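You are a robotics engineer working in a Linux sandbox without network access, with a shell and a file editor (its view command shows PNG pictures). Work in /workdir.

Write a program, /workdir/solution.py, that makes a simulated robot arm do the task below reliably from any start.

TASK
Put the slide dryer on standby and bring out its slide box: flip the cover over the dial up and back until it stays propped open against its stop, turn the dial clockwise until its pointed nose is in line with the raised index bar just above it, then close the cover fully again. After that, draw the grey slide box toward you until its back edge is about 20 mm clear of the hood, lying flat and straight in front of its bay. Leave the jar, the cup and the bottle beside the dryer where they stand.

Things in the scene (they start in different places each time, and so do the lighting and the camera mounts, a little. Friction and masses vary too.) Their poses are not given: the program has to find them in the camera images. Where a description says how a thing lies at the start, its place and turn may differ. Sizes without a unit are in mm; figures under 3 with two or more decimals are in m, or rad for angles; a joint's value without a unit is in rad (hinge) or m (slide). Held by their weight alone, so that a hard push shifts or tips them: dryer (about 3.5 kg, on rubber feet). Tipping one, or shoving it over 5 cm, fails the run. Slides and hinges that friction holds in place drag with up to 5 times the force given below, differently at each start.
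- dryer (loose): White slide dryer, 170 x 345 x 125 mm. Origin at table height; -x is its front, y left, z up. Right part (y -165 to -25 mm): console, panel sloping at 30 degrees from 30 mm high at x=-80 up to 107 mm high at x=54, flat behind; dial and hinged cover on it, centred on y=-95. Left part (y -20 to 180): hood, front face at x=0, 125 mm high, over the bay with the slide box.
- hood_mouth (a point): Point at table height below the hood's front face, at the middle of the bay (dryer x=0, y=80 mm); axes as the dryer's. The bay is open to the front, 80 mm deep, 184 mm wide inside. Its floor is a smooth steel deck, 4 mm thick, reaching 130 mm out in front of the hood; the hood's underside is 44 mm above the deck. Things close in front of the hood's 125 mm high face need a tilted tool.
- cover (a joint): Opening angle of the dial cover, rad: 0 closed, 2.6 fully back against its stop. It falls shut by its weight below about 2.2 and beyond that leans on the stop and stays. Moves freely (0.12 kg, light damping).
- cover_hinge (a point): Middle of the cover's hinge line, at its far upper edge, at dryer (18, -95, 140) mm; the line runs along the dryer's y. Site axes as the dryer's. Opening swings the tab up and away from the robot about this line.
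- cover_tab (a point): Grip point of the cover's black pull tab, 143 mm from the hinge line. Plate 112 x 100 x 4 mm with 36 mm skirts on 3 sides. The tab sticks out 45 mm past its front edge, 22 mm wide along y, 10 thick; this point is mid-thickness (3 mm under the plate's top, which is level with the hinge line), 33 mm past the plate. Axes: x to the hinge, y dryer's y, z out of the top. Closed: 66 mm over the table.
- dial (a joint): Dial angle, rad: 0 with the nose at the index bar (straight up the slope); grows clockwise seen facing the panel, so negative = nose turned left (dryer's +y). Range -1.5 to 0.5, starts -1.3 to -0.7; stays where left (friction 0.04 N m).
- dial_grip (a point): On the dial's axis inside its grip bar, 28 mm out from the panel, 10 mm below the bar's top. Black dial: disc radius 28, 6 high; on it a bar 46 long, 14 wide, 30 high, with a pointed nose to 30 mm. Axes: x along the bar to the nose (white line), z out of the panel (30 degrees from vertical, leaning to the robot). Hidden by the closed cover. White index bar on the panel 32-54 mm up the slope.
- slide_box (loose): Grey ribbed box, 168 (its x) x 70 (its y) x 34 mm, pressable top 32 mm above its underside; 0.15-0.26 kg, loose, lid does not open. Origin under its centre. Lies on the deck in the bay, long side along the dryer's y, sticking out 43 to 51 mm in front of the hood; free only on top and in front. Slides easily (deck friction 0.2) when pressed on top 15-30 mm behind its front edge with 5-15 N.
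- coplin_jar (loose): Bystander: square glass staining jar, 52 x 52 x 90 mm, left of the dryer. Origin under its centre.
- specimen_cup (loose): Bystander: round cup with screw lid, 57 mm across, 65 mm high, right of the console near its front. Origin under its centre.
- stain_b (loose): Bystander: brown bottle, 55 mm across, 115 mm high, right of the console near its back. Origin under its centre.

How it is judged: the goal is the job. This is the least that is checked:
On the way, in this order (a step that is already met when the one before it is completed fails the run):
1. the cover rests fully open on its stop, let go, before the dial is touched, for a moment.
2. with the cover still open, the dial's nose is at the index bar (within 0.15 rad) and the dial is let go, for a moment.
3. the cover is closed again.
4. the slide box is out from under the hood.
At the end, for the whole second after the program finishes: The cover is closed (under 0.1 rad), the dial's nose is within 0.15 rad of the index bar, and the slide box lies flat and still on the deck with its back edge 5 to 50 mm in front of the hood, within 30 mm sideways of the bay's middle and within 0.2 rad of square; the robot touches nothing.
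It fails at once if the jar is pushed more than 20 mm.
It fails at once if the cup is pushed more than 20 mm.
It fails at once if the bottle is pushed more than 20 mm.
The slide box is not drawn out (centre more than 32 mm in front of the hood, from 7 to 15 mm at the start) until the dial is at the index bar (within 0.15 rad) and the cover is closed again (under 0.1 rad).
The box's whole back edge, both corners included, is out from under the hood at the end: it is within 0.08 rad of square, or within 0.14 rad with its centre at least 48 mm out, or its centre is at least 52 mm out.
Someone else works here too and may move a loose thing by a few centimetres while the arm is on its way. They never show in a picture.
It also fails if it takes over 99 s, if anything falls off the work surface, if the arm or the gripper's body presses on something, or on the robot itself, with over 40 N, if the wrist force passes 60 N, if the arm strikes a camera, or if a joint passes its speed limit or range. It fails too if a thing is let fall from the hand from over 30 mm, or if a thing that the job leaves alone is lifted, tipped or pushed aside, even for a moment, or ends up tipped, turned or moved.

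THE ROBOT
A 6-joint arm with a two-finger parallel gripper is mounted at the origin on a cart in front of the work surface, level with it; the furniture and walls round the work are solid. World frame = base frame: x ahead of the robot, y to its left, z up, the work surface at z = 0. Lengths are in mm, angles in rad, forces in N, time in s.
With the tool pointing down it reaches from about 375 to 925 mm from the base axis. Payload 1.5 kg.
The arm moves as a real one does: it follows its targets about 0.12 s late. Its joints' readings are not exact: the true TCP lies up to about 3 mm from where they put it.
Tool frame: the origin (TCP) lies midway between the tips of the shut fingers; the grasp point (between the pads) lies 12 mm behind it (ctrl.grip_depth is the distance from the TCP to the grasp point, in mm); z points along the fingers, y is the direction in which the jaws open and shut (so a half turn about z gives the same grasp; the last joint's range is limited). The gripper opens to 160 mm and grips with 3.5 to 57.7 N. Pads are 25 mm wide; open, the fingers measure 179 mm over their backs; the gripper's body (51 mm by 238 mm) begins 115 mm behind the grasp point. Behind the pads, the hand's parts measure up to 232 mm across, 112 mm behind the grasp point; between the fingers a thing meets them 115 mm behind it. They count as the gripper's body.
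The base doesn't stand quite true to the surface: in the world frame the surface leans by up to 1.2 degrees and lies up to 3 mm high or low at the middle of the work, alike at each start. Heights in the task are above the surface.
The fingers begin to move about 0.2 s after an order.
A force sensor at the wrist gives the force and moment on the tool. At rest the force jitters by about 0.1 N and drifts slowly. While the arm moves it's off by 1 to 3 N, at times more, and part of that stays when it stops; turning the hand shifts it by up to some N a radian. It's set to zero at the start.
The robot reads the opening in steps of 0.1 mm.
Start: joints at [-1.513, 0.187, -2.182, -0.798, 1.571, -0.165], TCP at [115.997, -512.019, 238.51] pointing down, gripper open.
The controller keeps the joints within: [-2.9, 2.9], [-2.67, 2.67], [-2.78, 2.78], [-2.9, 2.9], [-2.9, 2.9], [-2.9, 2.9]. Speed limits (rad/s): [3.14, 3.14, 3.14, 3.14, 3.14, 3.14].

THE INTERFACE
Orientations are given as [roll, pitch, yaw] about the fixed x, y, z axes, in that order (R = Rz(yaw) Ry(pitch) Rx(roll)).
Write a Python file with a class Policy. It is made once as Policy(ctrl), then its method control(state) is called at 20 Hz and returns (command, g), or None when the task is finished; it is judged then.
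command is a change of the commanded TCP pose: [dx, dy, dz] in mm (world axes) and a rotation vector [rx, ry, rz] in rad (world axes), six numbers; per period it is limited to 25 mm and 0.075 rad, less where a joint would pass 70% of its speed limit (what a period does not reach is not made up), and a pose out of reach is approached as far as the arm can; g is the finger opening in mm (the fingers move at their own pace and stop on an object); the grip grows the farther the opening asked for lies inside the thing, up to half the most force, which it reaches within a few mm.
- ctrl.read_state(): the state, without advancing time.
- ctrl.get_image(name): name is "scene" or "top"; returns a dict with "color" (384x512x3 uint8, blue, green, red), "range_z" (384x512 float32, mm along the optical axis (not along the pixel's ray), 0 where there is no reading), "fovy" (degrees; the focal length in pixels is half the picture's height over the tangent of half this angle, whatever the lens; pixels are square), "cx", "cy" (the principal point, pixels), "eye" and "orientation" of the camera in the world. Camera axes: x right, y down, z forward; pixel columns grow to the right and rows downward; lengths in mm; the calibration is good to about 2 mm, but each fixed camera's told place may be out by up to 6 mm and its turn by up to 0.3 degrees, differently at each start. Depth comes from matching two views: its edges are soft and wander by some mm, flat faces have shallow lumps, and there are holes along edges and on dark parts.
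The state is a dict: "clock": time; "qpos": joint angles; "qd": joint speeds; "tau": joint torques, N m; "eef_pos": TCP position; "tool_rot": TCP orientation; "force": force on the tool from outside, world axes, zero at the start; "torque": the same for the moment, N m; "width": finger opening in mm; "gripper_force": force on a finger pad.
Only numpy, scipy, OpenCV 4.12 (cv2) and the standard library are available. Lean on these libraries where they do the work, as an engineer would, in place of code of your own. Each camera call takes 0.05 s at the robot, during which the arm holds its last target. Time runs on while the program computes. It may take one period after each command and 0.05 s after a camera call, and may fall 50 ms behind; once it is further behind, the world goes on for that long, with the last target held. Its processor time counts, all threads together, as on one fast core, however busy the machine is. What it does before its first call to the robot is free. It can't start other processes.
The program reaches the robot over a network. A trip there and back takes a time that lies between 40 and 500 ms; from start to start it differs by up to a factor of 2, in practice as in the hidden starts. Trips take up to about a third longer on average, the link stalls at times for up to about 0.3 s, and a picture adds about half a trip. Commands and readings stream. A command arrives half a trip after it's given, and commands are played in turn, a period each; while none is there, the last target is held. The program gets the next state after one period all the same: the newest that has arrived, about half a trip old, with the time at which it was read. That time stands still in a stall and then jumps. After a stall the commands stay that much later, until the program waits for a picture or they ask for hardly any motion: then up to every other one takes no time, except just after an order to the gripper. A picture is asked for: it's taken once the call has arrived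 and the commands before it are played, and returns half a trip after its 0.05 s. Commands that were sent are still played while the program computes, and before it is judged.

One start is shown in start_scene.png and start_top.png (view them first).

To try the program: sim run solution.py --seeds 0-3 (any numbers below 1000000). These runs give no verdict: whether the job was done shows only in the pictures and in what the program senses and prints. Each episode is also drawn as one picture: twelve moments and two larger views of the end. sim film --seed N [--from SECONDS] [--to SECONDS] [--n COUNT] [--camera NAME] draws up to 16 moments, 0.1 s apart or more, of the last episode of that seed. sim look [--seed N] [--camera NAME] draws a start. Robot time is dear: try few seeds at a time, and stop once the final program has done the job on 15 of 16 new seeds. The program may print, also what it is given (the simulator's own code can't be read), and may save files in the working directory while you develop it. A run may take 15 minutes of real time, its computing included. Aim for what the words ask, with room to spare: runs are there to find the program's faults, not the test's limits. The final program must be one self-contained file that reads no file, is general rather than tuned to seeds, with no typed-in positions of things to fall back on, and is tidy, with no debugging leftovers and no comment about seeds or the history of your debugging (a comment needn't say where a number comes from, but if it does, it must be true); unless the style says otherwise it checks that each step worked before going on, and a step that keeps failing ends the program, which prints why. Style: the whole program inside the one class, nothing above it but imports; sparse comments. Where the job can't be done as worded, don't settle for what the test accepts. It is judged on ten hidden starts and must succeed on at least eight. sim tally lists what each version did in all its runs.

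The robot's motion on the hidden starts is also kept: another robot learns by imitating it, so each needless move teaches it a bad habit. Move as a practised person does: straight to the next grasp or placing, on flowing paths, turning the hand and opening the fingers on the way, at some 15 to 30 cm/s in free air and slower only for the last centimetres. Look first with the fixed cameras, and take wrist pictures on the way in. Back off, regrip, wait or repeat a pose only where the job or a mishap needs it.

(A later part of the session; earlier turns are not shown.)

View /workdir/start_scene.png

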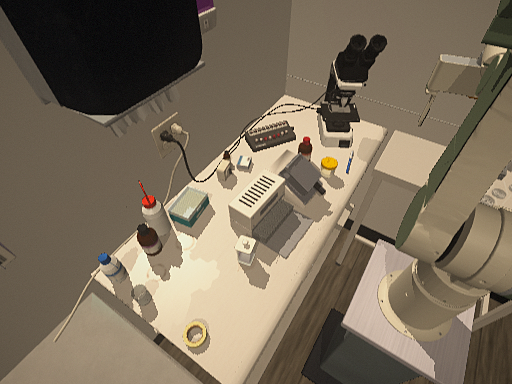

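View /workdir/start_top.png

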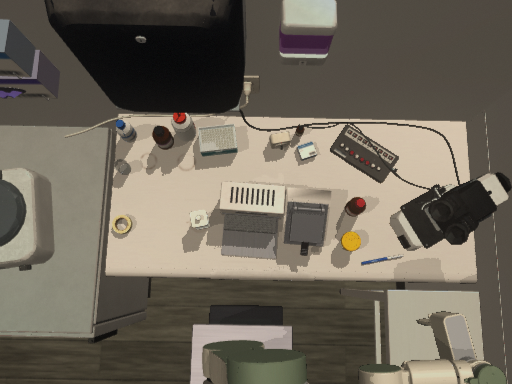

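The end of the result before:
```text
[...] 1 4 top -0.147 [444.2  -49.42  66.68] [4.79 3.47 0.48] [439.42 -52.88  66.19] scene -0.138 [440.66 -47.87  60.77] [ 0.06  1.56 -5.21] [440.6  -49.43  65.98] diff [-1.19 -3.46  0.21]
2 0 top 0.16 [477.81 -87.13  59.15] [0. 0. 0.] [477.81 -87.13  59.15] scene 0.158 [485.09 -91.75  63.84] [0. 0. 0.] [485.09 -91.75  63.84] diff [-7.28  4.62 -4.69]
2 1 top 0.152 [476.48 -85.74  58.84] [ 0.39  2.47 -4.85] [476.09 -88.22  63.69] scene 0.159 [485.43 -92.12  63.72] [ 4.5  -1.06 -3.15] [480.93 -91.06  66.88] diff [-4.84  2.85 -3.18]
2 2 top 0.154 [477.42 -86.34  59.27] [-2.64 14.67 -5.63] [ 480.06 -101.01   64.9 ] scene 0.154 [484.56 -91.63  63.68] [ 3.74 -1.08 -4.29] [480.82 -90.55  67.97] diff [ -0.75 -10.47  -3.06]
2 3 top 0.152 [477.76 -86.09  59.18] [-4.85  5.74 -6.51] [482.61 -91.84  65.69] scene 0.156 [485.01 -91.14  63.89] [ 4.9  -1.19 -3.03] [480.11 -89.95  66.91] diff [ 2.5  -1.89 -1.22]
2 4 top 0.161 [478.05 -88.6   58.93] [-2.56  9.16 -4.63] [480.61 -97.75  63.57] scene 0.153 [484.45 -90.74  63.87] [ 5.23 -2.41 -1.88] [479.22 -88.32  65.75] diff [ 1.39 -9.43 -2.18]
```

```bash
cd /workdir; cat > solution.py <<'E'
import cv2
import numpy as np
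from scipy.interpolate import make_interp_spline
from scipy.optimize import least_squares
from scipy.spatial.transform import Rotation


class Policy:
    """Hand poses are [x, y, z, roll, lean, spin] in the dryer's frame (mm, rad): lean tips the
    wrist toward the robot, spin turns the hand clockwise about the fingers."""

    class Failure(Exception):
        pass

    DT = 0.05
    DOWN = Rotation.from_rotvec([np.pi, 0, 0])
    SLOPE = np.pi / 6
    HINGE = np.array([18.0, -95.0, 140.0])
    TAB_RADIUS = 143.0
    TAB_WIDTH = 22.0
    COVER_STOP = 2.6

    def __init__(self, ctrl):
        self.ctrl = ctrl
        self.state = ctrl.read_state()
        self.opening = self.state["width"]
        self.camera_shift = np.zeros(3)
        self.origin = self.axes = None
        self.sync()
        self.steps = self.job()

    def control(self, state):
        self.state = state
        try:
            return next(self.steps, None)
        except self.Failure as why:
            print("Stopped:", why)
            return None

    # Shapes, as signed distances

    @staticmethod
    def block(p, low, high):
        q = np.maximum(np.subtract(low, p), p - high)
        out = np.maximum(q, 0)
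        return np.sqrt(np.einsum("ij,ij->i", out, out)) + np.minimum(np.maximum.reduce(list(q.T)), 0)

    def cover_axes(self, angle):
        return Rotation.from_rotvec([0, angle - self.SLOPE, 0]).as_matrix()

    def cover_shape(self, p, angle):
        q = (p - self.HINGE) @ self.cover_axes(angle)
        shell = np.maximum(self.block(q, [-110, -50, -40], [2, 50, 0]),
                           -self.block(q, [-106, -46, -99], [99, 46, -4]))
        return np.minimum(shell, self.block(q, [-155, -11, -8], [-110, 11, 2]))

    def dryer_shape(self, p, cover):
        hood = np.maximum(self.block(p, [0, -20, -50], [90, 180, 125]),
                          -self.block(p, [-50, -12, -99], [80, 172, 48]))
        panel = (p[:, 2] - 30) * np.cos(self.SLOPE) - (p[:, 0] + 80) * np.sin(self.SLOPE)
        console = np.maximum(self.block(p, [-80, -165, -50], [90, -25, 107]), panel)
        return np.minimum(np.minimum(hood, console), self.cover_shape(p, cover))

    def hand_shape(self, p):
        outline = self.block(p[:, :2], [-13.5, -107], [13.5, 107]) - 12
        return np.maximum(outline, abs(p[:, 2] + 173) - 47)

    # Vision

    @staticmethod
    def cloud(image):
        depth = image["range_z"]
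        focal = depth.shape[0] / 2 / np.tan(np.radians(image["fovy"]) / 2)
        v, u = np.nonzero(depth)
        z = depth[v, u]
        rays = np.column_stack([(u - image["cx"]) / focal * z, (v - image["cy"]) / focal * z, z])
        return rays @ Rotation.from_euler("xyz", image["orientation"]).as_matrix().T + image["eye"]

    @staticmethod
    def fit(distance, points, guess, gates, scale=1.0, most=1200):
        """Robust fit of distance(points, parameters); also returns how many points agree."""
        for gate in gates:
            near = points[abs(distance(points, guess)) < gate]
            if len(near) < 30:
                return guess, 0
            sample = near[::len(near) // most + 1]
            step = least_squares(lambda d: distance(sample, guess + d), np.zeros(len(guess)),
                                 loss="cauchy", f_scale=gate / 4, x_scale=scale, ftol=1e-3, max_nfev=12).x
            guess = guess + step
        return guess, int((abs(distance(near, guess)) < 4).sum())

    @staticmethod
    def into(p, x, y, yaw, z=0.0):
        c, s = np.cos(yaw), np.sin(yaw)
        return (p - [x, y, z]) @ np.array([[c, -s, 0], [s, c, 0], [0, 0, 1]])

    def table(self, points):
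        low = points[abs(points[:, 2]) < 30][::8]
        if len(low) < 200:
            raise self.Failure("the work surface is not in view")
        rows = np.column_stack([low[:, :2], np.ones(len(low))])
        keep = np.ones(len(low), bool)
        for gate in (12, 6, 4, 4):
            a, b, c = plane = np.linalg.lstsq(rows[keep], low[keep, 2], rcond=None)[0]
            keep = abs(rows @ plane - low[:, 2]) < gate
        return np.array([0, 0, c]), Rotation.from_rotvec([b, -a, 0]).as_matrix()

    def hood_guesses(self, points, cell=4.0):
        """Dryer poses from the flat patches that have the hood's height and size."""
        top = points[abs(points[:, 2] - 125) < 6, :2]
        if len(top) < 100:
            return
        corner = top.min(0) - 5 * cell
        ij = ((top - corner) / cell).astype(int)
        grid = np.zeros(ij.max(0) + 6, np.uint8)
        grid[ij[:, 0], ij[:, 1]] = 1
        grid = cv2.morphologyEx(grid, cv2.MORPH_CLOSE, np.ones((2, 2)))
        grid = cv2.morphologyEx(grid, cv2.MORPH_OPEN, np.ones((7, 7)))
        count, labels = cv2.connectedComponents(grid)
        for label in range(1, count):
            patch = top[labels[ij[:, 0], ij[:, 1]] == label]
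            if len(patch) < 300:
                continue
            centre, size, turn = cv2.minAreaRect(patch.astype(np.float32))
            if 55 < min(size) < 120 and 120 < max(size) < 260:
                yaw = (np.radians(turn + 90 * (size[0] > size[1])) + np.pi / 2) % np.pi - np.pi / 2
                c, s = np.cos(yaw), np.sin(yaw)
                yield np.array([centre[0] - 45 * c + 80 * s, centre[1] - 45 * s - 80 * c, yaw, 0])

    def find_dryer(self, points, cover):
        base, level = self.table(points)
        flat = (points - base) @ level
        flat = flat[(flat[:, 2] > 15) & (flat[:, 2] < 300)]
        guesses = list(self.hood_guesses(flat))
        if self.origin is not None:
            x, y, _ = (self.origin - base) @ level
            ahead = self.axes[:, 0] @ level
            last = np.array([x, y, np.arctan2(ahead[1], ahead[0]), 0])
            guesses = [last] + [g for g in guesses if np.linalg.norm(g[:2] - last[:2]) > 12]
        best, support = None, 0
        for guess in guesses:
            around = flat[self.block(self.into(flat, *guess), [-120, -165, 0], [110, 180, 280]) < 25]
            pose, agree = self.fit(lambda p, q: self.dryer_shape(self.into(p, *q), cover),
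                                   around, guess, (20, 7), [1, 1, 0.01, 1])
            if agree > support:
                best, support = pose, agree
        self.support = support
        if support < 1500:
            return False
        self.origin = base + level @ best[[0, 1, 3]]
        self.axes = level @ Rotation.from_rotvec([0, 0, best[2]]).as_matrix()
        return True

    def calibrate(self, points, state):
        """The hand's body, whose pose is known, shows how far the camera's told place is out."""
        axes = Rotation.from_euler("xyz", state["tool_rot"]).as_matrix()
        p = (points - state["eef_pos"]) @ axes
        p = p[(abs(p[:, 0]) < 45) & (abs(p[:, 1]) < 140) & (p[:, 2] < -145) & (p[:, 2] > -240)]
        p = p[(abs(p[:, 1]) > 35) | (p[:, 2] > -205)]
        shift, agree = self.fit(lambda p, t: self.hand_shape(p - t), p, self.camera_shift @ axes, (14, 6))
        self.hand_support = agree
        if agree > 400:
            self.camera_shift = axes @ shift

    def look(self, cover, camera="scene", calibrate=False):
        """Renews the dryer's frame and returns the picture and its points in that frame."""
        for _ in range(3):
            image = self.ctrl.get_image(camera)
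            state = self.ctrl.read_state()
            points = self.cloud(image)
            points = points[(points[:, 0] > 250) & (np.hypot(points[:, 0], points[:, 1]) < 925)]
            if calibrate:
                self.calibrate(points, state)
            points -= self.camera_shift
            if self.find_dryer(points, cover):
                return image, (points - self.origin) @ self.axes
        raise self.Failure("the dryer cannot be found in the picture")

    # Motion

    def sync(self):
        self.state = self.ctrl.read_state()
        self.position = np.array(self.state["eef_pos"])
        self.rotation = Rotation.from_euler("xyz", self.state["tool_rot"])

    def here(self):
        turn = Rotation.from_matrix(self.axes.T) * self.rotation
        return np.r_[(self.position - self.origin) @ self.axes, (self.DOWN * turn).as_euler("XYZ")]

    def send(self, pose):
        position = self.origin + self.axes @ pose[:3]
        rotation = Rotation.from_matrix(self.axes) * self.DOWN * Rotation.from_euler("XYZ", pose[3:])
        command = np.r_[position - self.position, (rotation * self.rotation.inv()).as_rotvec()]
        self.position, self.rotation = position, rotation
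        return command, self.opening

    def hold(self):
        return np.zeros(6), self.opening

    def timed(self, path, speed=260.0, brake=400.0):
        """Resamples a dense path to one pose per period, speeding up and braking smoothly."""
        steps = np.linalg.norm(np.diff(path, axis=0) * [1, 1, 1, 220, 220, 140], axis=1)
        along = np.r_[0, np.cumsum(steps + 1e-9)]
        middle = (along[1:] + along[:-1]) / 2
        pace = np.minimum(speed, np.sqrt(2 * np.minimum(700 * middle, brake * (along[-1] - middle))))
        times = np.r_[0, np.cumsum(np.diff(along) / pace)]
        ticks = np.linspace(0, times[-1], int(times[-1] / self.DT) + 2)[1:]
        return make_interp_spline(times, path, k=1)(ticks)

    def route(self, *poses, **pace):
        """A flowing path that rounds the given corners and ends on the last pose."""
        path = np.array([self.here(), *poses], float)
        for _ in range(6):
            cuts = np.stack([0.75 * path[:-1] + 0.25 * path[1:], 0.25 * path[:-1] + 0.75 * path[1:]], 1)
            path = np.vstack([path[0], cuts.reshape(-1, 6), path[-1]])
        return self.timed(path, **pace)

    def move(self, *poses, **pace):
        for pose in self.route(*poses, **pace):
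            yield self.send(pose)

    def pinch(self, point, lean, spin=0.0, back=0.0):
        """The pose that has the point between the pads, or stands back from that."""
        fingers = np.array([np.sin(lean), 0, -np.cos(lean)])
        return np.r_[point + (self.ctrl.grip_depth - back) * fingers, 0, lean, spin]

    def tab_pose(self, angle, back=0.0):
        point = self.HINGE + self.cover_axes(angle) @ [-self.TAB_RADIUS, 0, -3]
        return self.pinch(point, self.SLOPE * angle / self.COVER_STOP, back=back)

    def job(self):
        yield self.hold()
E
cat > wrap.py <<'E'
import sys
src=open('solution.py').read()+open('devtail.py').read()
if len(sys.argv)>1: src+=open(sys.argv[1]).read()
open('dev.py','w').write(src)
E
cat > devtail.py <<'E'

import pickle, time
_B=Policy
class _C:
    def __init__(s,c): s.c=c; s.grip_depth=c.grip_depth; s.ims=[]
    def read_state(s): return s.c.read_state()
    def get_image(s,n):
        im=s.c.get_image(n); s.ims.append([n,im,s.c.read_state()]); return im
class Policy(_B):
    def __init__(s,c):
        s.log=[]; s.tag=None; super().__init__(_C(c))
    def look(s,*a,**k):
        t=time.process_time(); r=super().look(*a,**k)
        s.ctrl.ims[-1]+= [s.origin.copy(),s.axes.copy(),s.camera_shift.copy()]
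        if s.tag is None: s.tag='%d_%d'%tuple(s.origin[:2]); print('tag',s.tag)
        print('look',a,'t=%.2f'%s.ctrl.ims[-1][2]['clock'],s.origin.round(1),'%.3f'%np.arctan2(s.axes[1,0],s.axes[0,0]),s.camera_shift.round(1),getattr(s,'support',''),getattr(s,'hand_support',''))
        return r
    def control(s,st):
        r=super().control(st)
        s.log.append((st,s.position.copy(),s.rotation.as_rotvec(),s.opening,s.here()))
        if r is None: pickle.dump((s.log,s.ctrl.ims),open('/workdir/d/r_%s.pkl'%s.tag,'wb'))
        return r
E
cat > x1.py <<'E'
def _job(s):
    def wait(T):
        for _ in range(int(T*20)): yield s.hold()
    s.look(0,'top')
    s.opening=46
    h=s.tab_pose(0,66); mid=(s.here()+h)/2; w=s.origin+s.axes@mid[:3]; mid[:2]+=(w@s.axes)[:2]*0.18; mid[2]+=40
    yield from s.move(mid,h+[0,0,25,0,0,0],h)
    s.look(0,calibrate=True); s.sync()
    yield from s.move(s.tab_pose(0))
    for g in (24,22.5,22,21.5,21,20.5,21):
        s.opening=g; yield from wait(.5)
    for p in s.timed(np.array([s.tab_pose(a) for a in np.linspace(0,2.58,200)]),speed=200): yield s.send(p)
    yield from wait(.4)
    s.opening=46; yield from wait(.5)
    s.look(2.6,calibrate=True); s.ctrl.get_image('top')
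    yield from s.move(s.tab_pose(2.6,45),[-20,-50,290,0,.3,0],[-60,80,200,0,.26,0])
    s.opening=0
    s.ctrl.get_image('top');s.ctrl.get_image('scene')
    yield from s.move([-26,80,70,0,.26,0],[-26,80,44,0,.26,0])
    yield from wait(.5)
    f0=s.state['force'][2]; p=s.here()
    for i in range(100):
        if s.state['force'][2]-f0>8: break
        p[2]-=.15; yield s.send(p)
    yield from wait(1)
    yield from s.move(p-[43,0,0,0,0,0],speed=60)
    yield from wait(.5)
    yield from s.move(s.here()+[0,0,80,0,0,0],[-70,-80,150,0,0,0])
    s.look(2.6,calibrate=True)
Policy.job=_job
E
cat > pl.py <<'E'
import numpy as np,pickle,sys
np.set_printoptions(suppress=True,precision=2,linewidth=200)
log,ims=pickle.load(open(f'd/r_{sys.argv[1]}.pkl','rb'))
a,b,n=map(float,sys.argv[2:5])
for st,p,r,g,h in log[::int(n)]:
    if a<=st['clock']<=b: print('%.2f'%st['clock'],h[:3].round(1),h[4:],(st['eef_pos']-p).round(1),'q3 %.2f'%st['qpos'][2],'qd %.1f'%abs(st['qd']).max(),'F',st['force'].round(1),'g %.1f %.1f %.1f'%(g,st['width'],st['gripper_force']))
E
python wrap.py x1.py; sim run dev.py --seeds 0-1
```

```text
seed 0: ran (23.04 s, 0.26 s of it while the program computed)
  peaks (forces smoothed over 0.04 s; joint_speed as a share of its limit): {'wrist_N': 12.27, 'joint_speed': 0.44}
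  printed:
    tag 537_-28
    look (0, 'top') t=0.15 [537.9 -28.8   0.8] -0.187 [0. 0. 0.] 3652 
    look (0,) t=3.18 [533.8 -23.4  -3.7] -0.169 [-3.4 -3.9  3.4] 3952 1296
    look (2.6,) t=10.98 [531.9 -21.7  -0.9] -0.172 [-2.2 -4.9  0.5] 4639 1208
    look (2.6,) t=21.62 [534.  -24.8   0.6] -0.172 [-4.2 -2.3 -0.5] 3835 1412
seed 1: ran (23.92 s, 0.1 s of it while the program computed)
  peaks (forces smoothed over 0.04 s; joint_speed as a share of its limit): {'wrist_N': 13.84, 'joint_speed': 0.49}
  printed:
    tag 563_25
    look (0, 'top') t=0.16 [563.1  25.2  -5.3] 0.148 [0. 0. 0.] 3770 
    look (0,) t=3.40 [566.   21.4  -1.3] 0.145 [ 5.1 -1.5  0.2] 4096 979
    look (2.6,) t=11.09 [566.4  21.6   1.3] 0.140 [ 4.  -1.  -2.7] 4388 954
    look (2.6,) t=22.52 [567.9  18.3   2.3] 0.141 [ 2.4  2.3 -3.9] 4122 1169
seed 0 drawn, picture: /workdir/pics/film_11_0.png
seed 1 drawn, picture: /workdir/pics/film_11_1.png
2 run
```

```bash
cd /workdir; python pl.py 537_-28 2.8 11.3 2;python pl.py 537_-28 14 21 2; cat > a7.py <<'E'
import pickle,cv2,numpy as np,sys
from scipy.spatial.transform import Rotation as Ro
rows=[]
for t in sys.argv[1:]:
    log,ims=pickle.load(open(f'd/r_{t}.pkl','rb')); o,A,sh=ims[2][3:]
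    row=[]
    for k in (2,3,4,5):
        im=ims[k][1]; f=192/np.tan(np.radians(im['fovy'])/2)
        c=(o+A@[-10,-95,90]+sh-im['eye'])@Ro.from_euler('xyz',im['orientation']).as_matrix()
        u,v=int(c[0]/c[2]*f+im['cx']),int(c[1]/c[2]*f+im['cy'])
        row.append(cv2.resize(im['color'][v-40:v+40,u-40:u+40],None,fx=6,fy=6,interpolation=cv2.INTER_NEAREST))
    rows.append(np.hstack(row))
cv2.imwrite('pics/m.png',np.vstack(rows))
E
python a7.py 537_-28 563_25
```

View /workdir/pics/m.png

View /workdir/pics/film_11_0.png

```text
2.84 [-104.3  -95.   120.9] [0. 0.] [ -2.  -13.8  25.6] q3 -2.56 qd 0.3 F [-1.2  0.  -0.2] g 46.0 46.0 0.0
2.94 [-100.1 -102.2  129.1] [0.02 0.01] [ 0.7 -1.6 14.8] q3 -2.56 qd 0.4 F [-0.1  1.1  0.4] g 46.0 46.0 0.0
3.34 [-100.5 -101.5  122.5] [0.02 0.01] [ 0.7 -1.5  7.8] q3 -2.57 qd 0.0 F [-1.3 -0.6 -0.1] g 46.0 46.0 0.0
3.43 [-101.2 -100.3  109.5] [0.01 0.01] [ 1.4 -3.3 20.8] q3 -2.57 qd 0.1 F [-1.7 -0.5  0.1] g 46.0 46.0 0.0
3.52 [-102.2  -98.6   92. ] [0.01 0.01] [ 3.1 -5.8 36.5] q3 -2.57 qd 0.3 F [-1.  -0.3  0.7] g 46.0 46.0 0.0
3.64 [-103.   -97.2   77.2] [0.01 0.  ] [ 3.3 -7.2 40.6] q3 -2.58 qd 0.5 F [-1.5 -0.7 -0.1] g 46.0 46.0 0.0
3.73 [-103.7  -96.1   66.1] [0. 0.] [ 3.2 -7.1 38.5] q3 -2.59 qd 0.7 F [-1.2 -0.3  0.7] g 46.0 46.0 0.0
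3.83 [-104.1  -95.4   58.7] [0. 0.] [ 1.7 -5.8 28.3] q3 -2.60 qd 0.7 F [-1.2 -0.6 -0.4] g 46.0 46.0 0.0
3.92 [-104.3  -95.1   54.9] [0. 0.] [ 0.5 -4.4 18.5] q3 -2.60 qd 0.5 F [-1.9 -0.2 -1.1] g 46.0 46.0 0.0
4.04 [-104.3  -95.    54.4] [0. 0.] [-0.1 -3.   7. ] q3 -2.60 qd 0.3 F [-1.4 -0.3 -0.4] g 24.0 46.0 0.0
4.13 [-104.3  -95.    54.4] [0. 0.] [-0.4 -2.3  1.4] q3 -2.60 qd 0.2 F [-1.1 -1.4 -0.7] g 24.0 46.0 0.0
4.24 [-104.3  -95.    54.4] [0. 0.] [-0.5 -1.7 -0.8] q3 -2.60 qd 0.0 F [-1.3 -0.4 -0.3] g 24.0 46.0 0.0
4.33 [-104.3  -95.    54.4] [0. 0.] [-0.  -1.6 -0.2] q3 -2.60 qd 0.0 F [-1.3 -0.4  0. ] g 24.0 46.0 0.0
4.44 [-104.3  -95.    54.4] [0. 0.] [-0.2 -1.3 -0.1] q3 -2.60 qd 0.0 F [-1.3 -0.5 -0.3] g 24.0 33.4 0.0
4.53 [-104.3  -95.    54.4] [0. 0.] [-0.3 -1.2 -0.1] q3 -2.60 qd 0.0 F [-1.5 -0.4 -0.5] g 22.5 25.4 0.0
4.64 [-104.3  -95.    54.4] [0. 0.] [-0.3 -1.2 -0.1] q3 -2.60 qd 0.0 F [-1.3 -0.6 -0.2] g 22.5 24.2 0.0
4.73 [-104.3  -95.    54.4] [0. 0.] [-0.4 -1.1 -0.2] q3 -2.60 qd 0.0 F [-1.4 -0.6 -0.3] g 22.5 24.1 0.0
4.84 [-104.3  -95.    54.4] [0. 0.] [-0.4 -1.1 -0.2] q3 -2.60 qd 0.0 F [-1.5 -0.4 -0.2] g 22.5 24.0 0.0
4.94 [-104.3  -95.    54.4] [0. 0.] [-0.4 -1.  -0.2] q3 -2.60 qd 0.0 F [-1.4 -0.2 -0.2] g 22.5 22.7 0.1
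5.03 [-104.3  -95.    54.4] [0. 0.] [-0.4 -0.9 -0.2] q3 -2.60 qd 0.0 F [-1.5 -0.1 -0.3] g 22.0 22.5 0.2
5.13 [-104.3  -95.    54.4] [0. 0.] [-0.4 -0.9 -0.2] q3 -2.60 qd 0.0 F [-1.5 -0.2 -0.2] g 22.0 22.5 0.2
5.23 [-104.3  -95.    54.4] [0. 0.] [-0.4 -0.9 -0.2] q3 -2.60 qd 0.0 F [-1.4 -0.1 -0.1] g 22.0 22.5 0.2
5.33 [-104.3  -95.    54.4] [0. 0.] [-0.4 -0.9 -0.2] q3 -2.60 qd 0.0 F [-1.5 -0.2 -0.1] g 22.0 22.5 0.2
5.43 [-104.3  -95.    54.4] [0. 0.] [-0.4 -0.8 -0.2] q3 -2.60 qd 0.0 F [-1.5  0.5  0.2] g 22.0 22.1 2.3
5.53 [-104.3  -95.    54.4] [0. 0.] [-0.4 -0.8 -0.2] q3 -2.60 qd 0.0 F [-1.7  0.4  0.8] g 21.5 22.0 3.5
5.64 [-104.3  -95.    54.4] [0. 0.] [-0.3 -0.8 -0.2] q3 -2.60 qd 0.0 F [-1.8  0.6  1.4] g 21.5 22.0 3.6
5.74 [-104.3  -95.    54.4] [0. 0.] [-0.3 -0.8 -0.2] q3 -2.60 qd 0.0 F [-1.8  0.6  1.7] g 21.5 22.0 3.6
5.83 [-104.3  -95.    54.4] [0. 0.] [-0.3 -0.8 -0.2] q3 -2.60 qd 0.0 F [-2.   0.6  1.8] g 21.5 22.0 3.6
5.93 [-104.3  -95.    54.4] [0. 0.] [-0.3 -0.8 -0.2] q3 -2.60 qd 0.0 F [-2.   0.8  2. ] g 21.5 21.9 16.8
6.03 [-104.3  -95.    54.4] [0. 0.] [-0.3 -0.8 -0.2] q3 -2.60 qd 0.0 F [-2.   0.6  2.3] g 21.0 21.9 17.0
6.13 [-104.3  -95.    54.4] [0. 0.] [-0.3 -0.8 -0.2] q3 -2.60 qd 0.0 F [-2.1  0.5  2.2] g 21.0 21.9 17.0
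6.24 [-104.3  -95.    54.4] [0. 0.] [-0.3 -0.8 -0.2] q3 -2.60 qd 0.0 F [-2.2  0.8  2.1] g 21.0 21.9 17.0
6.33 [-104.3  -95.    54.4] [0. 0.] [-0.3 -0.8 -0.2] q3 -2.60 qd 0.0 F [-2.   0.5  2.1] g 21.0 21.9 17.0
6.43 [-104.3  -95.    54.4] [0. 0.] [-0.3 -0.8 -0.2] q3 -2.60 qd 0.0 F [-2.1  0.5  2.3] g 21.0 21.8 28.8
6.54 [-104.3  -95.    54.4] [0. 0.] [-0.3 -0.8 -0.2] q3 -2.60 qd 0.0 F [-2.1  0.6  2.3] g 20.5 21.8 28.8
6.63 [-104.3  -95.    54.4] [0. 0.] [-0.3 -0.8 -0.2] q3 -2.60 qd 0.0 F [-2.1  0.6  2.3] g 20.5 21.8 28.8
6.72 [-104.3  -95.    54.4] [0. 0.] [-0.3 -0.8 -0.2] q3 -2.60 qd 0.0 F [-1.9  0.4  2.3] g 20.5 21.8 28.8
6.83 [-104.3  -95.    54.4] [0. 0.] [-0.3 -0.8 -0.2] q3 -2.60 qd 0.0 F [-2.3  0.6  2.3] g 20.5 21.8 28.8
6.93 [-104.3  -95.    54.4] [0. 0.] [-0.3 -0.8 -0.2] q3 -2.60 qd 0.0 F [-2.   0.5  2.3] g 20.5 21.8 28.8
7.04 [-104.3  -95.    54.4] [0. 0.] [-0.3 -0.8 -0.2] q3 -2.60 qd 0.0 F [-2.1  0.7  2.3] g 21.0 21.8 28.8
7.12 [-104.3  -95.    54.4] [0. 0.] [-0.3 -0.8 -0.2] q3 -2.60 qd 0.0 F [-2.1  0.3  2.2] g 21.0 21.8 28.8
7.23 [-104.3  -95.    54.4] [0. 0.] [-0.3 -0.8 -0.2] q3 -2.60 qd 0.0 F [-2.   0.5  2.3] g 21.0 21.8 28.8
7.33 [-104.3  -95.    54.4] [0. 0.] [-0.3 -0.8 -0.2] q3 -2.60 qd 0.0 F [-2.   0.6  2.3] g 21.0 21.8 28.8
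7.43 [-104.3  -95.    54.4] [0. 0.] [-0.3 -0.8 -0.2] q3 -2.60 qd 0.0 F [-2.   0.5  2.3] g 21.0 21.8 28.8
7.53 [-105.2  -95.    55.9] [0. 0.] [ 0.5 -0.9 -1.8] q3 -2.60 qd 0.0 F [-2.1  0.5  2.2] g 21.0 21.8 28.8
7.63 [-109.   -95.    63.1] [0.01 0.  ] [ 4.1 -1.4 -9. ] q3 -2.60 qd 0.0 F [-2.   0.4  2.4] g 21.0 21.8 28.8
7.74 [-114.9  -95.    76.6] [0.03 0.  ] [  9.7  -2.2 -22.5] q3 -2.60 qd 0.0 F [ 0.  -0.2 -0.5] g 21.0 21.8 28.8
7.84 [-120.3  -95.    94.7] [0.06 0.  ] [ 13.1  -2.5 -37.7] q3 -2.61 qd 0.2 F [ 2.8 -1.5 -2.4] g 21.0 21.8 28.8
7.94 [-123.2  -95.   113.4] [0.09 0.  ] [ 11.1  -2.  -47.1] q3 -2.64 qd 0.3 F [ 2.5 -1.8 -2.3] g 21.0 21.8 28.8
8.04 [-123.7  -95.   132.4] [0.12 0.  ] [  5.3  -1.  -50.8] q3 -2.68 qd 0.5 F [ 2.4 -1.8 -2.8] g 21.0 21.8 28.8
8.13 [-121.6  -95.   151.3] [0.14 0.  ] [ -1.3   0.1 -52.8] q3 -2.71 qd 0.7 F [ 1.  -2.  -2.8] g 21.0 21.8 28.8
8.23 [-117.1  -95.   169.8] [0.17 0.  ] [ -8.4   1.3 -52.2] q3 -2.73 qd 0.7 F [ 1.3 -2.  -2.5] g 21.0 21.8 28.8
8.33 [-110.2  -95.   187.5] [0.19 0.  ] [-15.3   2.5 -50.8] q3 -2.74 qd 0.8 F [ 1.4 -3.2 -3. ] g 21.0 21.8 28.8
8.43 [-101.   -95.   204.1] [0.22 0.  ] [-22.1   3.6 -48.5] q3 -2.74 qd 0.8 F [ 2.2 -3.7 -4.1] g 21.0 21.8 28.8
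8.53 [-89.8 -95.  219.5] [0.25 0.  ] [-28.8   4.8 -45.6] q3 -2.73 qd 0.7 F [ 2.4 -2.7 -5.2] g 21.0 21.8 28.8
8.62 [-76.7 -95.  233.3] [0.27 0.  ] [-35.7   6.  -43.6] q3 -2.72 qd 0.6 F [ 1.3 -4.1 -5.6] g 21.0 21.8 28.8
8.73 [-62.  -95.  245.2] [0.3 0. ] [-41.    6.8 -38.4] q3 -2.69 qd 0.4 F [ 0.1 -1.4 -4. ] g 21.0 21.8 28.8
8.82 [-45.8 -95.  255.2] [0.33 0.  ] [-47.3   7.9 -35.2] q3 -2.67 qd 0.3 F [-4.3 -0.  -2.9] g 21.0 21.8 28.9
8.94 [-28.5 -95.  263.1] [0.35 0.  ] [-47.7   7.8 -26.7] q3 -2.63 qd 0.3 F [-10.6   1.6   5. ] g 21.0 21.8 28.9
9.03 [-10.3 -95.  268.6] [0.38 0.  ] [-51.2   8.4 -21.1] q3 -2.60 qd 0.3 F [-7.3  1.   4.7] g 21.0 21.8 28.9
9.12 [  8.5 -95.  271.8] [0.41 0.  ] [-54.6   8.9 -15. ] q3 -2.57 qd 0.3 F [-8.   2.   6.8] g 21.0 21.8 28.8
9.22 [ 27.5 -95.  272.5] [0.43 0.  ] [-55.2   9.   -7.2] q3 -2.54 qd 0.3 F [-7.6  1.9  6.8] g 21.0 21.8 28.8
9.33 [ 46.3 -95.  270.8] [0.46 0.  ] [-53.3   8.7   1. ] q3 -2.50 qd 0.4 F [-5.6  2.2  8.3] g 21.0 21.8 28.8
9.44 [ 62.2 -95.  267.4] [0.48 0.  ] [-48.    7.8   8. ] q3 -2.46 qd 0.5 F [-4.9  2.7 10.6] g 21.0 21.8 28.8
9.53 [ 74.1 -95.  263.7] [0.5 0. ] [-42.    6.7  12.5] q3 -2.43 qd 0.5 F [-3.   2.2  9.8] g 21.0 21.8 28.9
9.63 [ 82.2 -95.  260.4] [0.51 0.  ] [-31.8   5.1  14.1] q3 -2.40 qd 0.4 F [ 0.8  1.5 12.1] g 21.0 21.8 28.9
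9.74 [ 86.6 -95.  258.5] [0.52 0.  ] [-22.5   3.6  13.1] q3 -2.38 qd 0.4 F [-0.5  1.8 10.8] g 21.0 21.8 28.9
9.83 [ 87.8 -95.  257.9] [0.52 0.  ] [-13.2   2.1  10.3] q3 -2.36 qd 0.4 F [ 1.   1.8 11. ] g 21.0 21.8 28.9
9.93 [ 87.8 -95.  257.9] [0.52 0.  ] [-4.9  0.8  6.9] q3 -2.35 qd 0.2 F [ 1.4  1.6 10.6] g 21.0 21.8 28.9
10.03 [ 87.8 -95.  257.9] [0.52 0.  ] [-0.6  0.1  4.8] q3 -2.34 qd 0.1 F [2.  1.8 9.9] g 21.0 21.8 28.9
10.14 [ 87.8 -95.  257.9] [0.52 0.  ] [ 1.1 -0.1  4. ] q3 -2.34 qd 0.0 F [ 1.9  1.7 10.5] g 21.0 21.8 28.9
10.23 [ 87.8 -95.  257.9] [0.52 0.  ] [ 1.  -0.1  4. ] q3 -2.34 qd 0.0 F [1.7 1.4 9.9] g 46.0 21.8 28.9
10.34 [ 87.8 -95.  257.9] [0.52 0.  ] [ 1.  -0.1  4. ] q3 -2.34 qd 0.0 F [1.8 1.4 9.8] g 46.0 21.8 28.9
10.43 [ 87.8 -95.  257.9] [0.52 0.  ] [ 1.  -0.1  4. ] q3 -2.34 qd 0.0 F [1.8 1.3 9.7] g 46.0 21.8 28.9
10.54 [ 87.8 -95.  257.9] [0.52 0.  ] [ 1.  -0.1  4. ] q3 -2.34 qd 0.0 F [1.8 1.5 9.8] g 46.0 21.8 28.9
10.64 [ 87.8 -95.  257.9] [0.52 0.  ] [-2.  -0.8 -0.6] q3 -2.34 qd 0.1 F [-2.1 -1.1 -2.4] g 46.0 28.7 0.0
10.73 [ 89.9 -95.7 256.1] [ 0.52 -0.  ] [-1.3 -0.6 -1.6] q3 -2.34 qd 0.0 F [-0.9 -0.2  0.5] g 46.0 42.4 0.0
14.06 [-28.5  80.   74.5] [0.26 0.  ] [-12.6   0.9  54.8] q3 -2.54 qd 1.0 F [-1.4  0.5 -0.2] g 0.0 0.5 0.0
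14.18 [-26.3  80.   61.3] [0.26 0.  ] [-9.1  0.3 39.8] q3 -2.52 qd 0.9 F [-1.4  0.  -0.8] g 0.0 0.5 0.0
14.27 [-26.   80.   51.8] [0.26 0.  ] [-5.6 -0.2 31.2] q3 -2.51 qd 0.7 F [-1.3 -1.2 -1.1] g 0.0 0.5 0.0
14.37 [-26.  80.  46.] [0.26 0.  ] [-2.7 -0.5 22. ] q3 -2.49 qd 0.5 F [-1.4 -0.4 -0.5] g 0.0 0.5 0.0
14.47 [-26.  80.  44.] [0.26 0.  ] [-1.  -0.6 12.2] q3 -2.48 qd 0.4 F [-0.8 -0.6 -0.4] g 0.0 0.5 0.0
14.56 [-26.  80.  44.] [0.26 0.  ] [-0.9 -0.6  3.9] q3 -2.47 qd 0.3 F [-1.2 -0.6 -1.1] g 0.0 0.5 0.0
14.66 [-26.  80.  44.] [0.26 0.  ] [-1.2 -0.5 -0.9] q3 -2.47 qd 0.1 F [-1.5 -0.4 -1.2] g 0.0 0.5 0.0
14.77 [-26.  80.  44.] [0.26 0.  ] [-0.7 -0.5 -1.1] q3 -2.47 qd 0.0 F [-1.3 -0.2 -0.4] g 0.0 0.5 0.0
14.87 [-26.  80.  44.] [0.26 0.  ] [-0.3 -0.7 -0.6] q3 -2.47 qd 0.0 F [-1.5 -0.5 -0.7] g 0.0 0.5 0.0
14.97 [-26.  80.  44.] [0.26 0.  ] [-0.  -0.9 -0.1] q3 -2.47 qd 0.0 F [-1.3 -0.5 -0.2] g 0.0 0.5 0.0
15.07 [-26.   80.   43.7] [0.26 0.  ] [ 0.1 -1.   0.3] q3 -2.47 qd 0.0 F [-1.3 -0.4 -0.4] g 0.0 0.5 0.0
15.17 [-26.   80.   43.4] [0.26 0.  ] [ 0.1 -1.1  0.6] q3 -2.47 qd 0.0 F [-1.5 -0.5 -0.3] g 0.0 0.5 0.0
15.27 [-26.   80.   43.1] [0.26 0.  ] [-0.1 -1.1  0.8] q3 -2.47 qd 0.0 F [-1.3 -0.6 -0.4] g 0.0 0.5 0.0
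15.36 [-26.   80.   42.8] [0.26 0.  ] [ 0.1 -1.1  1.4] q3 -2.47 qd 0.0 F [-1.2 -0.7 -0.3] g 0.0 0.5 0.0
15.47 [-26.   80.   42.5] [0.26 0.  ] [-0.2 -1.1  1.1] q3 -2.47 qd 0.0 F [-1.4 -0.5 -0.5] g 0.0 0.5 0.0
15.57 [-26.   80.   42.2] [0.26 0.  ] [-0.5 -1.1  0.8] q3 -2.47 qd 0.0 F [-1.2 -0.6 -0.5] g 0.0 0.5 0.0
15.68 [-26.   80.   41.9] [0.26 0.  ] [-0.7 -1.1  0.5] q3 -2.47 qd 0.0 F [-0.8 -0.5 -0.4] g 0.0 0.5 0.0
15.78 [-26.   80.   41.6] [0.26 0.  ] [-0.9 -1.1  0.4] q3 -2.47 qd 0.0 F [-1.1 -0.3 -0.7] g 0.0 0.5 0.0
15.86 [-26.   80.   41.3] [0.26 0.  ] [-1.  -1.1  0.3] q3 -2.47 qd 0.0 F [-1.4 -0.4 -0.5] g 0.0 0.5 0.0
15.97 [-26.  80.  41.] [0.26 0.  ] [-0.8 -1.1  0.3] q3 -2.47 qd 0.0 F [-1.4 -0.  -0.4] g 0.0 0.5 0.0
16.07 [-26.   80.   40.7] [0.26 0.  ] [-0.7 -1.1  0.4] q3 -2.47 qd 0.0 F [-1.1 -0.4 -0.5] g 0.0 0.5 0.0
16.18 [-26.   80.   40.4] [0.26 0.  ] [-0.6 -1.1  0.4] q3 -2.47 qd 0.0 F [-1.4 -0.3 -0.3] g 0.0 0.5 0.0
16.27 [-26.   80.   40.1] [0.26 0.  ] [-0.6 -1.1  0.4] q3 -2.47 qd 0.0 F [-1.3 -0.5 -0.2] g 0.0 0.5 0.0
16.38 [-26.   80.   39.8] [0.26 0.  ] [-0.6 -1.1  0.4] q3 -2.46 qd 0.0 F [-1.6 -0.5 -0.4] g 0.0 0.5 0.0
16.40 [-26.   80.   39.5] [0.26 0.  ] [-0.6 -1.1  0.6] q3 -2.46 qd 0.0 F [-1.6 -0.5 -0.4] g 0.0 0.5 0.0
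16.57 [-26.   80.   39.2] [0.26 0.  ] [-0.6 -1.1  0.4] q3 -2.46 qd 0.0 F [-1.3 -0.3 -0.5] g 0.0 0.5 0.0
16.67 [-26.   80.   38.9] [0.26 0.  ] [-0.5 -1.1  0.6] q3 -2.46 qd 0.0 F [-1.3 -0.2 -0.3] g 0.0 0.5 0.0
16.77 [-26.   80.   38.6] [0.26 0.  ] [-0.5 -1.1  0.6] q3 -2.46 qd 0.0 F [-1.4 -0.4 -0.5] g 0.0 0.5 0.0
16.87 [-26.   80.   38.3] [0.26 0.  ] [-0.5 -1.1  0.6] q3 -2.46 qd 0.0 F [-1.2 -0.3 -0.5] g 0.0 0.5 0.0
16.97 [-26.  80.  38.] [0.26 0.  ] [-0.5 -1.1  0.6] q3 -2.46 qd 0.0 F [-1.4 -0.7 -0.5] g 0.0 0.5 0.0
17.06 [-26.   80.   37.7] [0.26 0.  ] [-0.5 -1.1  0.6] q3 -2.46 qd 0.0 F [-1.4 -0.4  0.3] g 0.0 0.5 0.3
17.17 [-26.   80.   37.4] [0.26 0.  ] [-0.4 -1.2  0.8] q3 -2.46 qd 0.0 F [-2.2 -0.5  1.9] g 0.0 0.5 1.0
17.27 [-26.   80.   37.1] [0.26 0.  ] [-0.2 -1.2  1.1] q3 -2.46 qd 0.0 F [-2.5 -0.4  3.2] g 0.0 0.5 1.8
17.37 [-26.   80.   36.8] [0.26 0.  ] [ 0.  -1.2  1.3] q3 -2.46 qd 0.0 F [-3.  -0.5  4.8] g 0.0 0.5 2.6
17.48 [-26.   80.   36.5] [0.26 0.  ] [ 0.2 -1.2  1.6] q3 -2.46 qd 0.0 F [-3.4 -0.4  6.5] g 0.0 0.5 3.5
17.57 [-26.   80.   36.2] [0.26 0.  ] [ 0.4 -1.2  1.8] q3 -2.46 qd 0.0 F [-3.9 -0.7  7.4] g 0.0 0.5 4.0
17.67 [-26.   80.   36.2] [0.26 0.  ] [ 0.6 -1.2  1.8] q3 -2.46 qd 0.0 F [-4.2 -0.8  8.5] g 0.0 0.5 4.5
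17.76 [-26.   80.   36.2] [0.26 0.  ] [ 0.8 -1.3  1.8] q3 -2.46 qd 0.0 F [-4.5 -0.5  9.6] g 0.0 0.5 5.0
17.88 [-26.   80.   36.2] [0.26 0.  ] [ 1.1 -1.3  1.8] q3 -2.46 qd 0.0 F [-4.6 -0.4 10.6] g 0.0 0.5 5.7
17.98 [-26.   80.   36.2] [0.26 0.  ] [ 1.1 -1.3  1.8] q3 -2.46 qd 0.0 F [-4.7 -0.3 11. ] g 0.0 0.5 5.7
18.06 [-26.   80.   36.2] [0.26 0.  ] [ 1.1 -1.3  1.8] q3 -2.46 qd 0.0 F [-4.5 -0.5 10.7] g 0.0 0.5 5.7
18.18 [-26.   80.   36.2] [0.26 0.  ] [ 1.1 -1.3  1.8] q3 -2.46 qd 0.0 F [-4.4 -0.3 10.8] g 0.0 0.5 5.7
18.27 [-26.   80.   36.2] [0.26 0.  ] [ 1.1 -1.3  1.8] q3 -2.46 qd 0.0 F [-4.6 -0.3 10.8] g 0.0 0.5 5.7
18.36 [-26.   80.   36.2] [0.26 0.  ] [ 1.1 -1.3  1.8] q3 -2.46 qd 0.0 F [-4.6 -0.3 10.9] g 0.0 0.5 5.7
18.47 [-26.   80.   36.2] [0.26 0.  ] [ 1.1 -1.3  1.8] q3 -2.46 qd 0.0 F [-4.5 -0.5 10.7] g 0.0 0.5 5.7
18.56 [-26.   80.   36.2] [0.26 0.  ] [ 1.1 -1.3  1.8] q3 -2.46 qd 0.0 F [-4.7 -0.4 10.9] g 0.0 0.5 5.7
18.67 [-29.4  80.   36.2] [0.26 0.  ] [ 4.5 -1.9  1.7] q3 -2.46 qd 0.0 F [-4.7 -0.4 10.9] g 0.0 0.5 5.7
18.77 [-35.3  80.   36.2] [0.26 0.  ] [10.2 -2.9  1.6] q3 -2.46 qd 0.0 F [-4.7 -0.4 10.8] g 0.0 0.5 5.7
18.87 [-41.1  80.   36.2] [0.26 0.  ] [16.  -3.9  1.6] q3 -2.46 qd 0.1 F [-1.7 -0.5  6.7] g 0.0 0.5 3.7
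18.98 [-47.   80.   36.2] [0.26 0.  ] [18.3 -4.6  1.7] q3 -2.47 qd 0.2 F [ 0.2 -1.2  4.3] g 0.0 0.5 2.5
19.06 [-52.8  80.   36.2] [0.26 0.  ] [19.2 -4.7  1.6] q3 -2.49 qd 0.2 F [ 0.6 -1.2  6. ] g 0.0 0.5 3.2
19.17 [-58.7  80.   36.2] [0.26 0.  ] [18.7 -4.6  1.6] q3 -2.50 qd 0.2 F [-0.  -1.   6.5] g 0.0 0.5 3.2
19.27 [-64.6  80.   36.2] [0.26 0.  ] [18.8 -4.6  1.5] q3 -2.52 qd 0.2 F [ 0.5 -1.   5.5] g 0.0 0.5 2.8
19.38 [-68.5  80.   36.2] [0.26 0.  ] [16.5 -4.1  1.6] q3 -2.54 qd 0.2 F [ 0.7 -1.1  5.1] g 0.0 0.5 2.8
19.47 [-69.   80.   36.2] [0.26 0.  ] [11.5 -3.3  1.5] q3 -2.55 qd 0.3 F [ 0.1 -1.3  5.9] g 0.0 0.5 2.0
19.57 [-69.   80.   36.2] [0.26 0.  ] [ 6.2 -2.3  1.5] q3 -2.56 qd 0.2 F [ 0.6 -1.   6.2] g 0.0 0.5 3.0
19.67 [-69.   80.   36.2] [0.26 0.  ] [ 3.3 -1.7  1.6] q3 -2.57 qd 0.1 F [ 0.4 -0.6  6.9] g 0.0 0.5 3.2
19.77 [-69.   80.   36.2] [0.26 0.  ] [ 2.9 -1.7  1.6] q3 -2.57 qd 0.0 F [ 0.9 -0.9  6.3] g 0.0 0.5 2.9
19.87 [-69.   80.   36.2] [0.26 0.  ] [ 2.9 -1.7  1.6] q3 -2.57 qd 0.0 F [ 0.8 -1.1  5.9] g 0.0 0.5 2.7
19.96 [-69.   80.   37.1] [0.26 0.  ] [ 2.9 -1.7  0.7] q3 -2.57 qd 0.0 F [ 0.8 -0.8  5.9] g 0.0 0.5 2.6
20.07 [-69.  80.  44.] [0.26 0.  ] [ 2.8 -1.5 -6.1] q3 -2.57 qd 0.0 F [ 0.8 -0.9  5.8] g 0.0 0.5 2.6
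20.17 [-69.   80.   57.4] [0.26 0.  ] [  2.6  -1.3 -19.6] q3 -2.57 qd 0.0 F [ 0.9 -0.9  5.7] g 0.0 0.5 2.6
20.27 [-69.   80.   77.6] [0.26 0.  ] [  0.4  -0.7 -39.5] q3 -2.58 qd 0.2 F [-0.2 -0.9 -0. ] g 0.0 0.5 0.5
20.37 [-69.1  71.1 100.3] [0.25 0.  ] [ -0.8   8.5 -55.9] q3 -2.59 qd 0.5 F [-1.7 -1.  -1.2] g 0.0 0.5 0.0
20.47 [-69.2  52.1 115.4] [0.21 0.  ] [  2.3  27.5 -55.8] q3 -2.60 qd 0.8 F [-1.5 -0.6 -1.5] g 0.0 0.5 0.0
20.57 [-69.3  30.1 125. ] [0.18 0.  ] [  5.6  47.9 -42.5] q3 -2.62 qd 1.2 F [-1.4  1.6 -0.7] g 0.0 0.5 0.0
20.67 [-69.5   7.  131.5] [0.14 0.  ] [  8.7  59.7 -28.6] q3 -2.62 qd 1.3 F [-1.2  0.9 -0. ] g 0.0 0.5 0.0
20.77 [-69.6 -15.7 136.4] [0.1 0. ] [  9.   60.7 -17.3] q3 -2.62 qd 1.4 F [-2.2 -0.6  0.5] g 0.0 0.5 0.0
20.87 [-69.7 -35.2 140.5] [0.07 0.  ] [  8.4  59.4 -13.2] q3 -2.61 qd 1.3 F [-1.1 -0.4  0. ] g 0.0 0.5 0.0
20.97 [-69.8 -51.2 143.9] [0.05 0.  ] [  6.9  52.3 -10.7] q3 -2.59 qd 1.2 F [-1.  -1.2 -0.7] g 0.0 0.5 0.0
```

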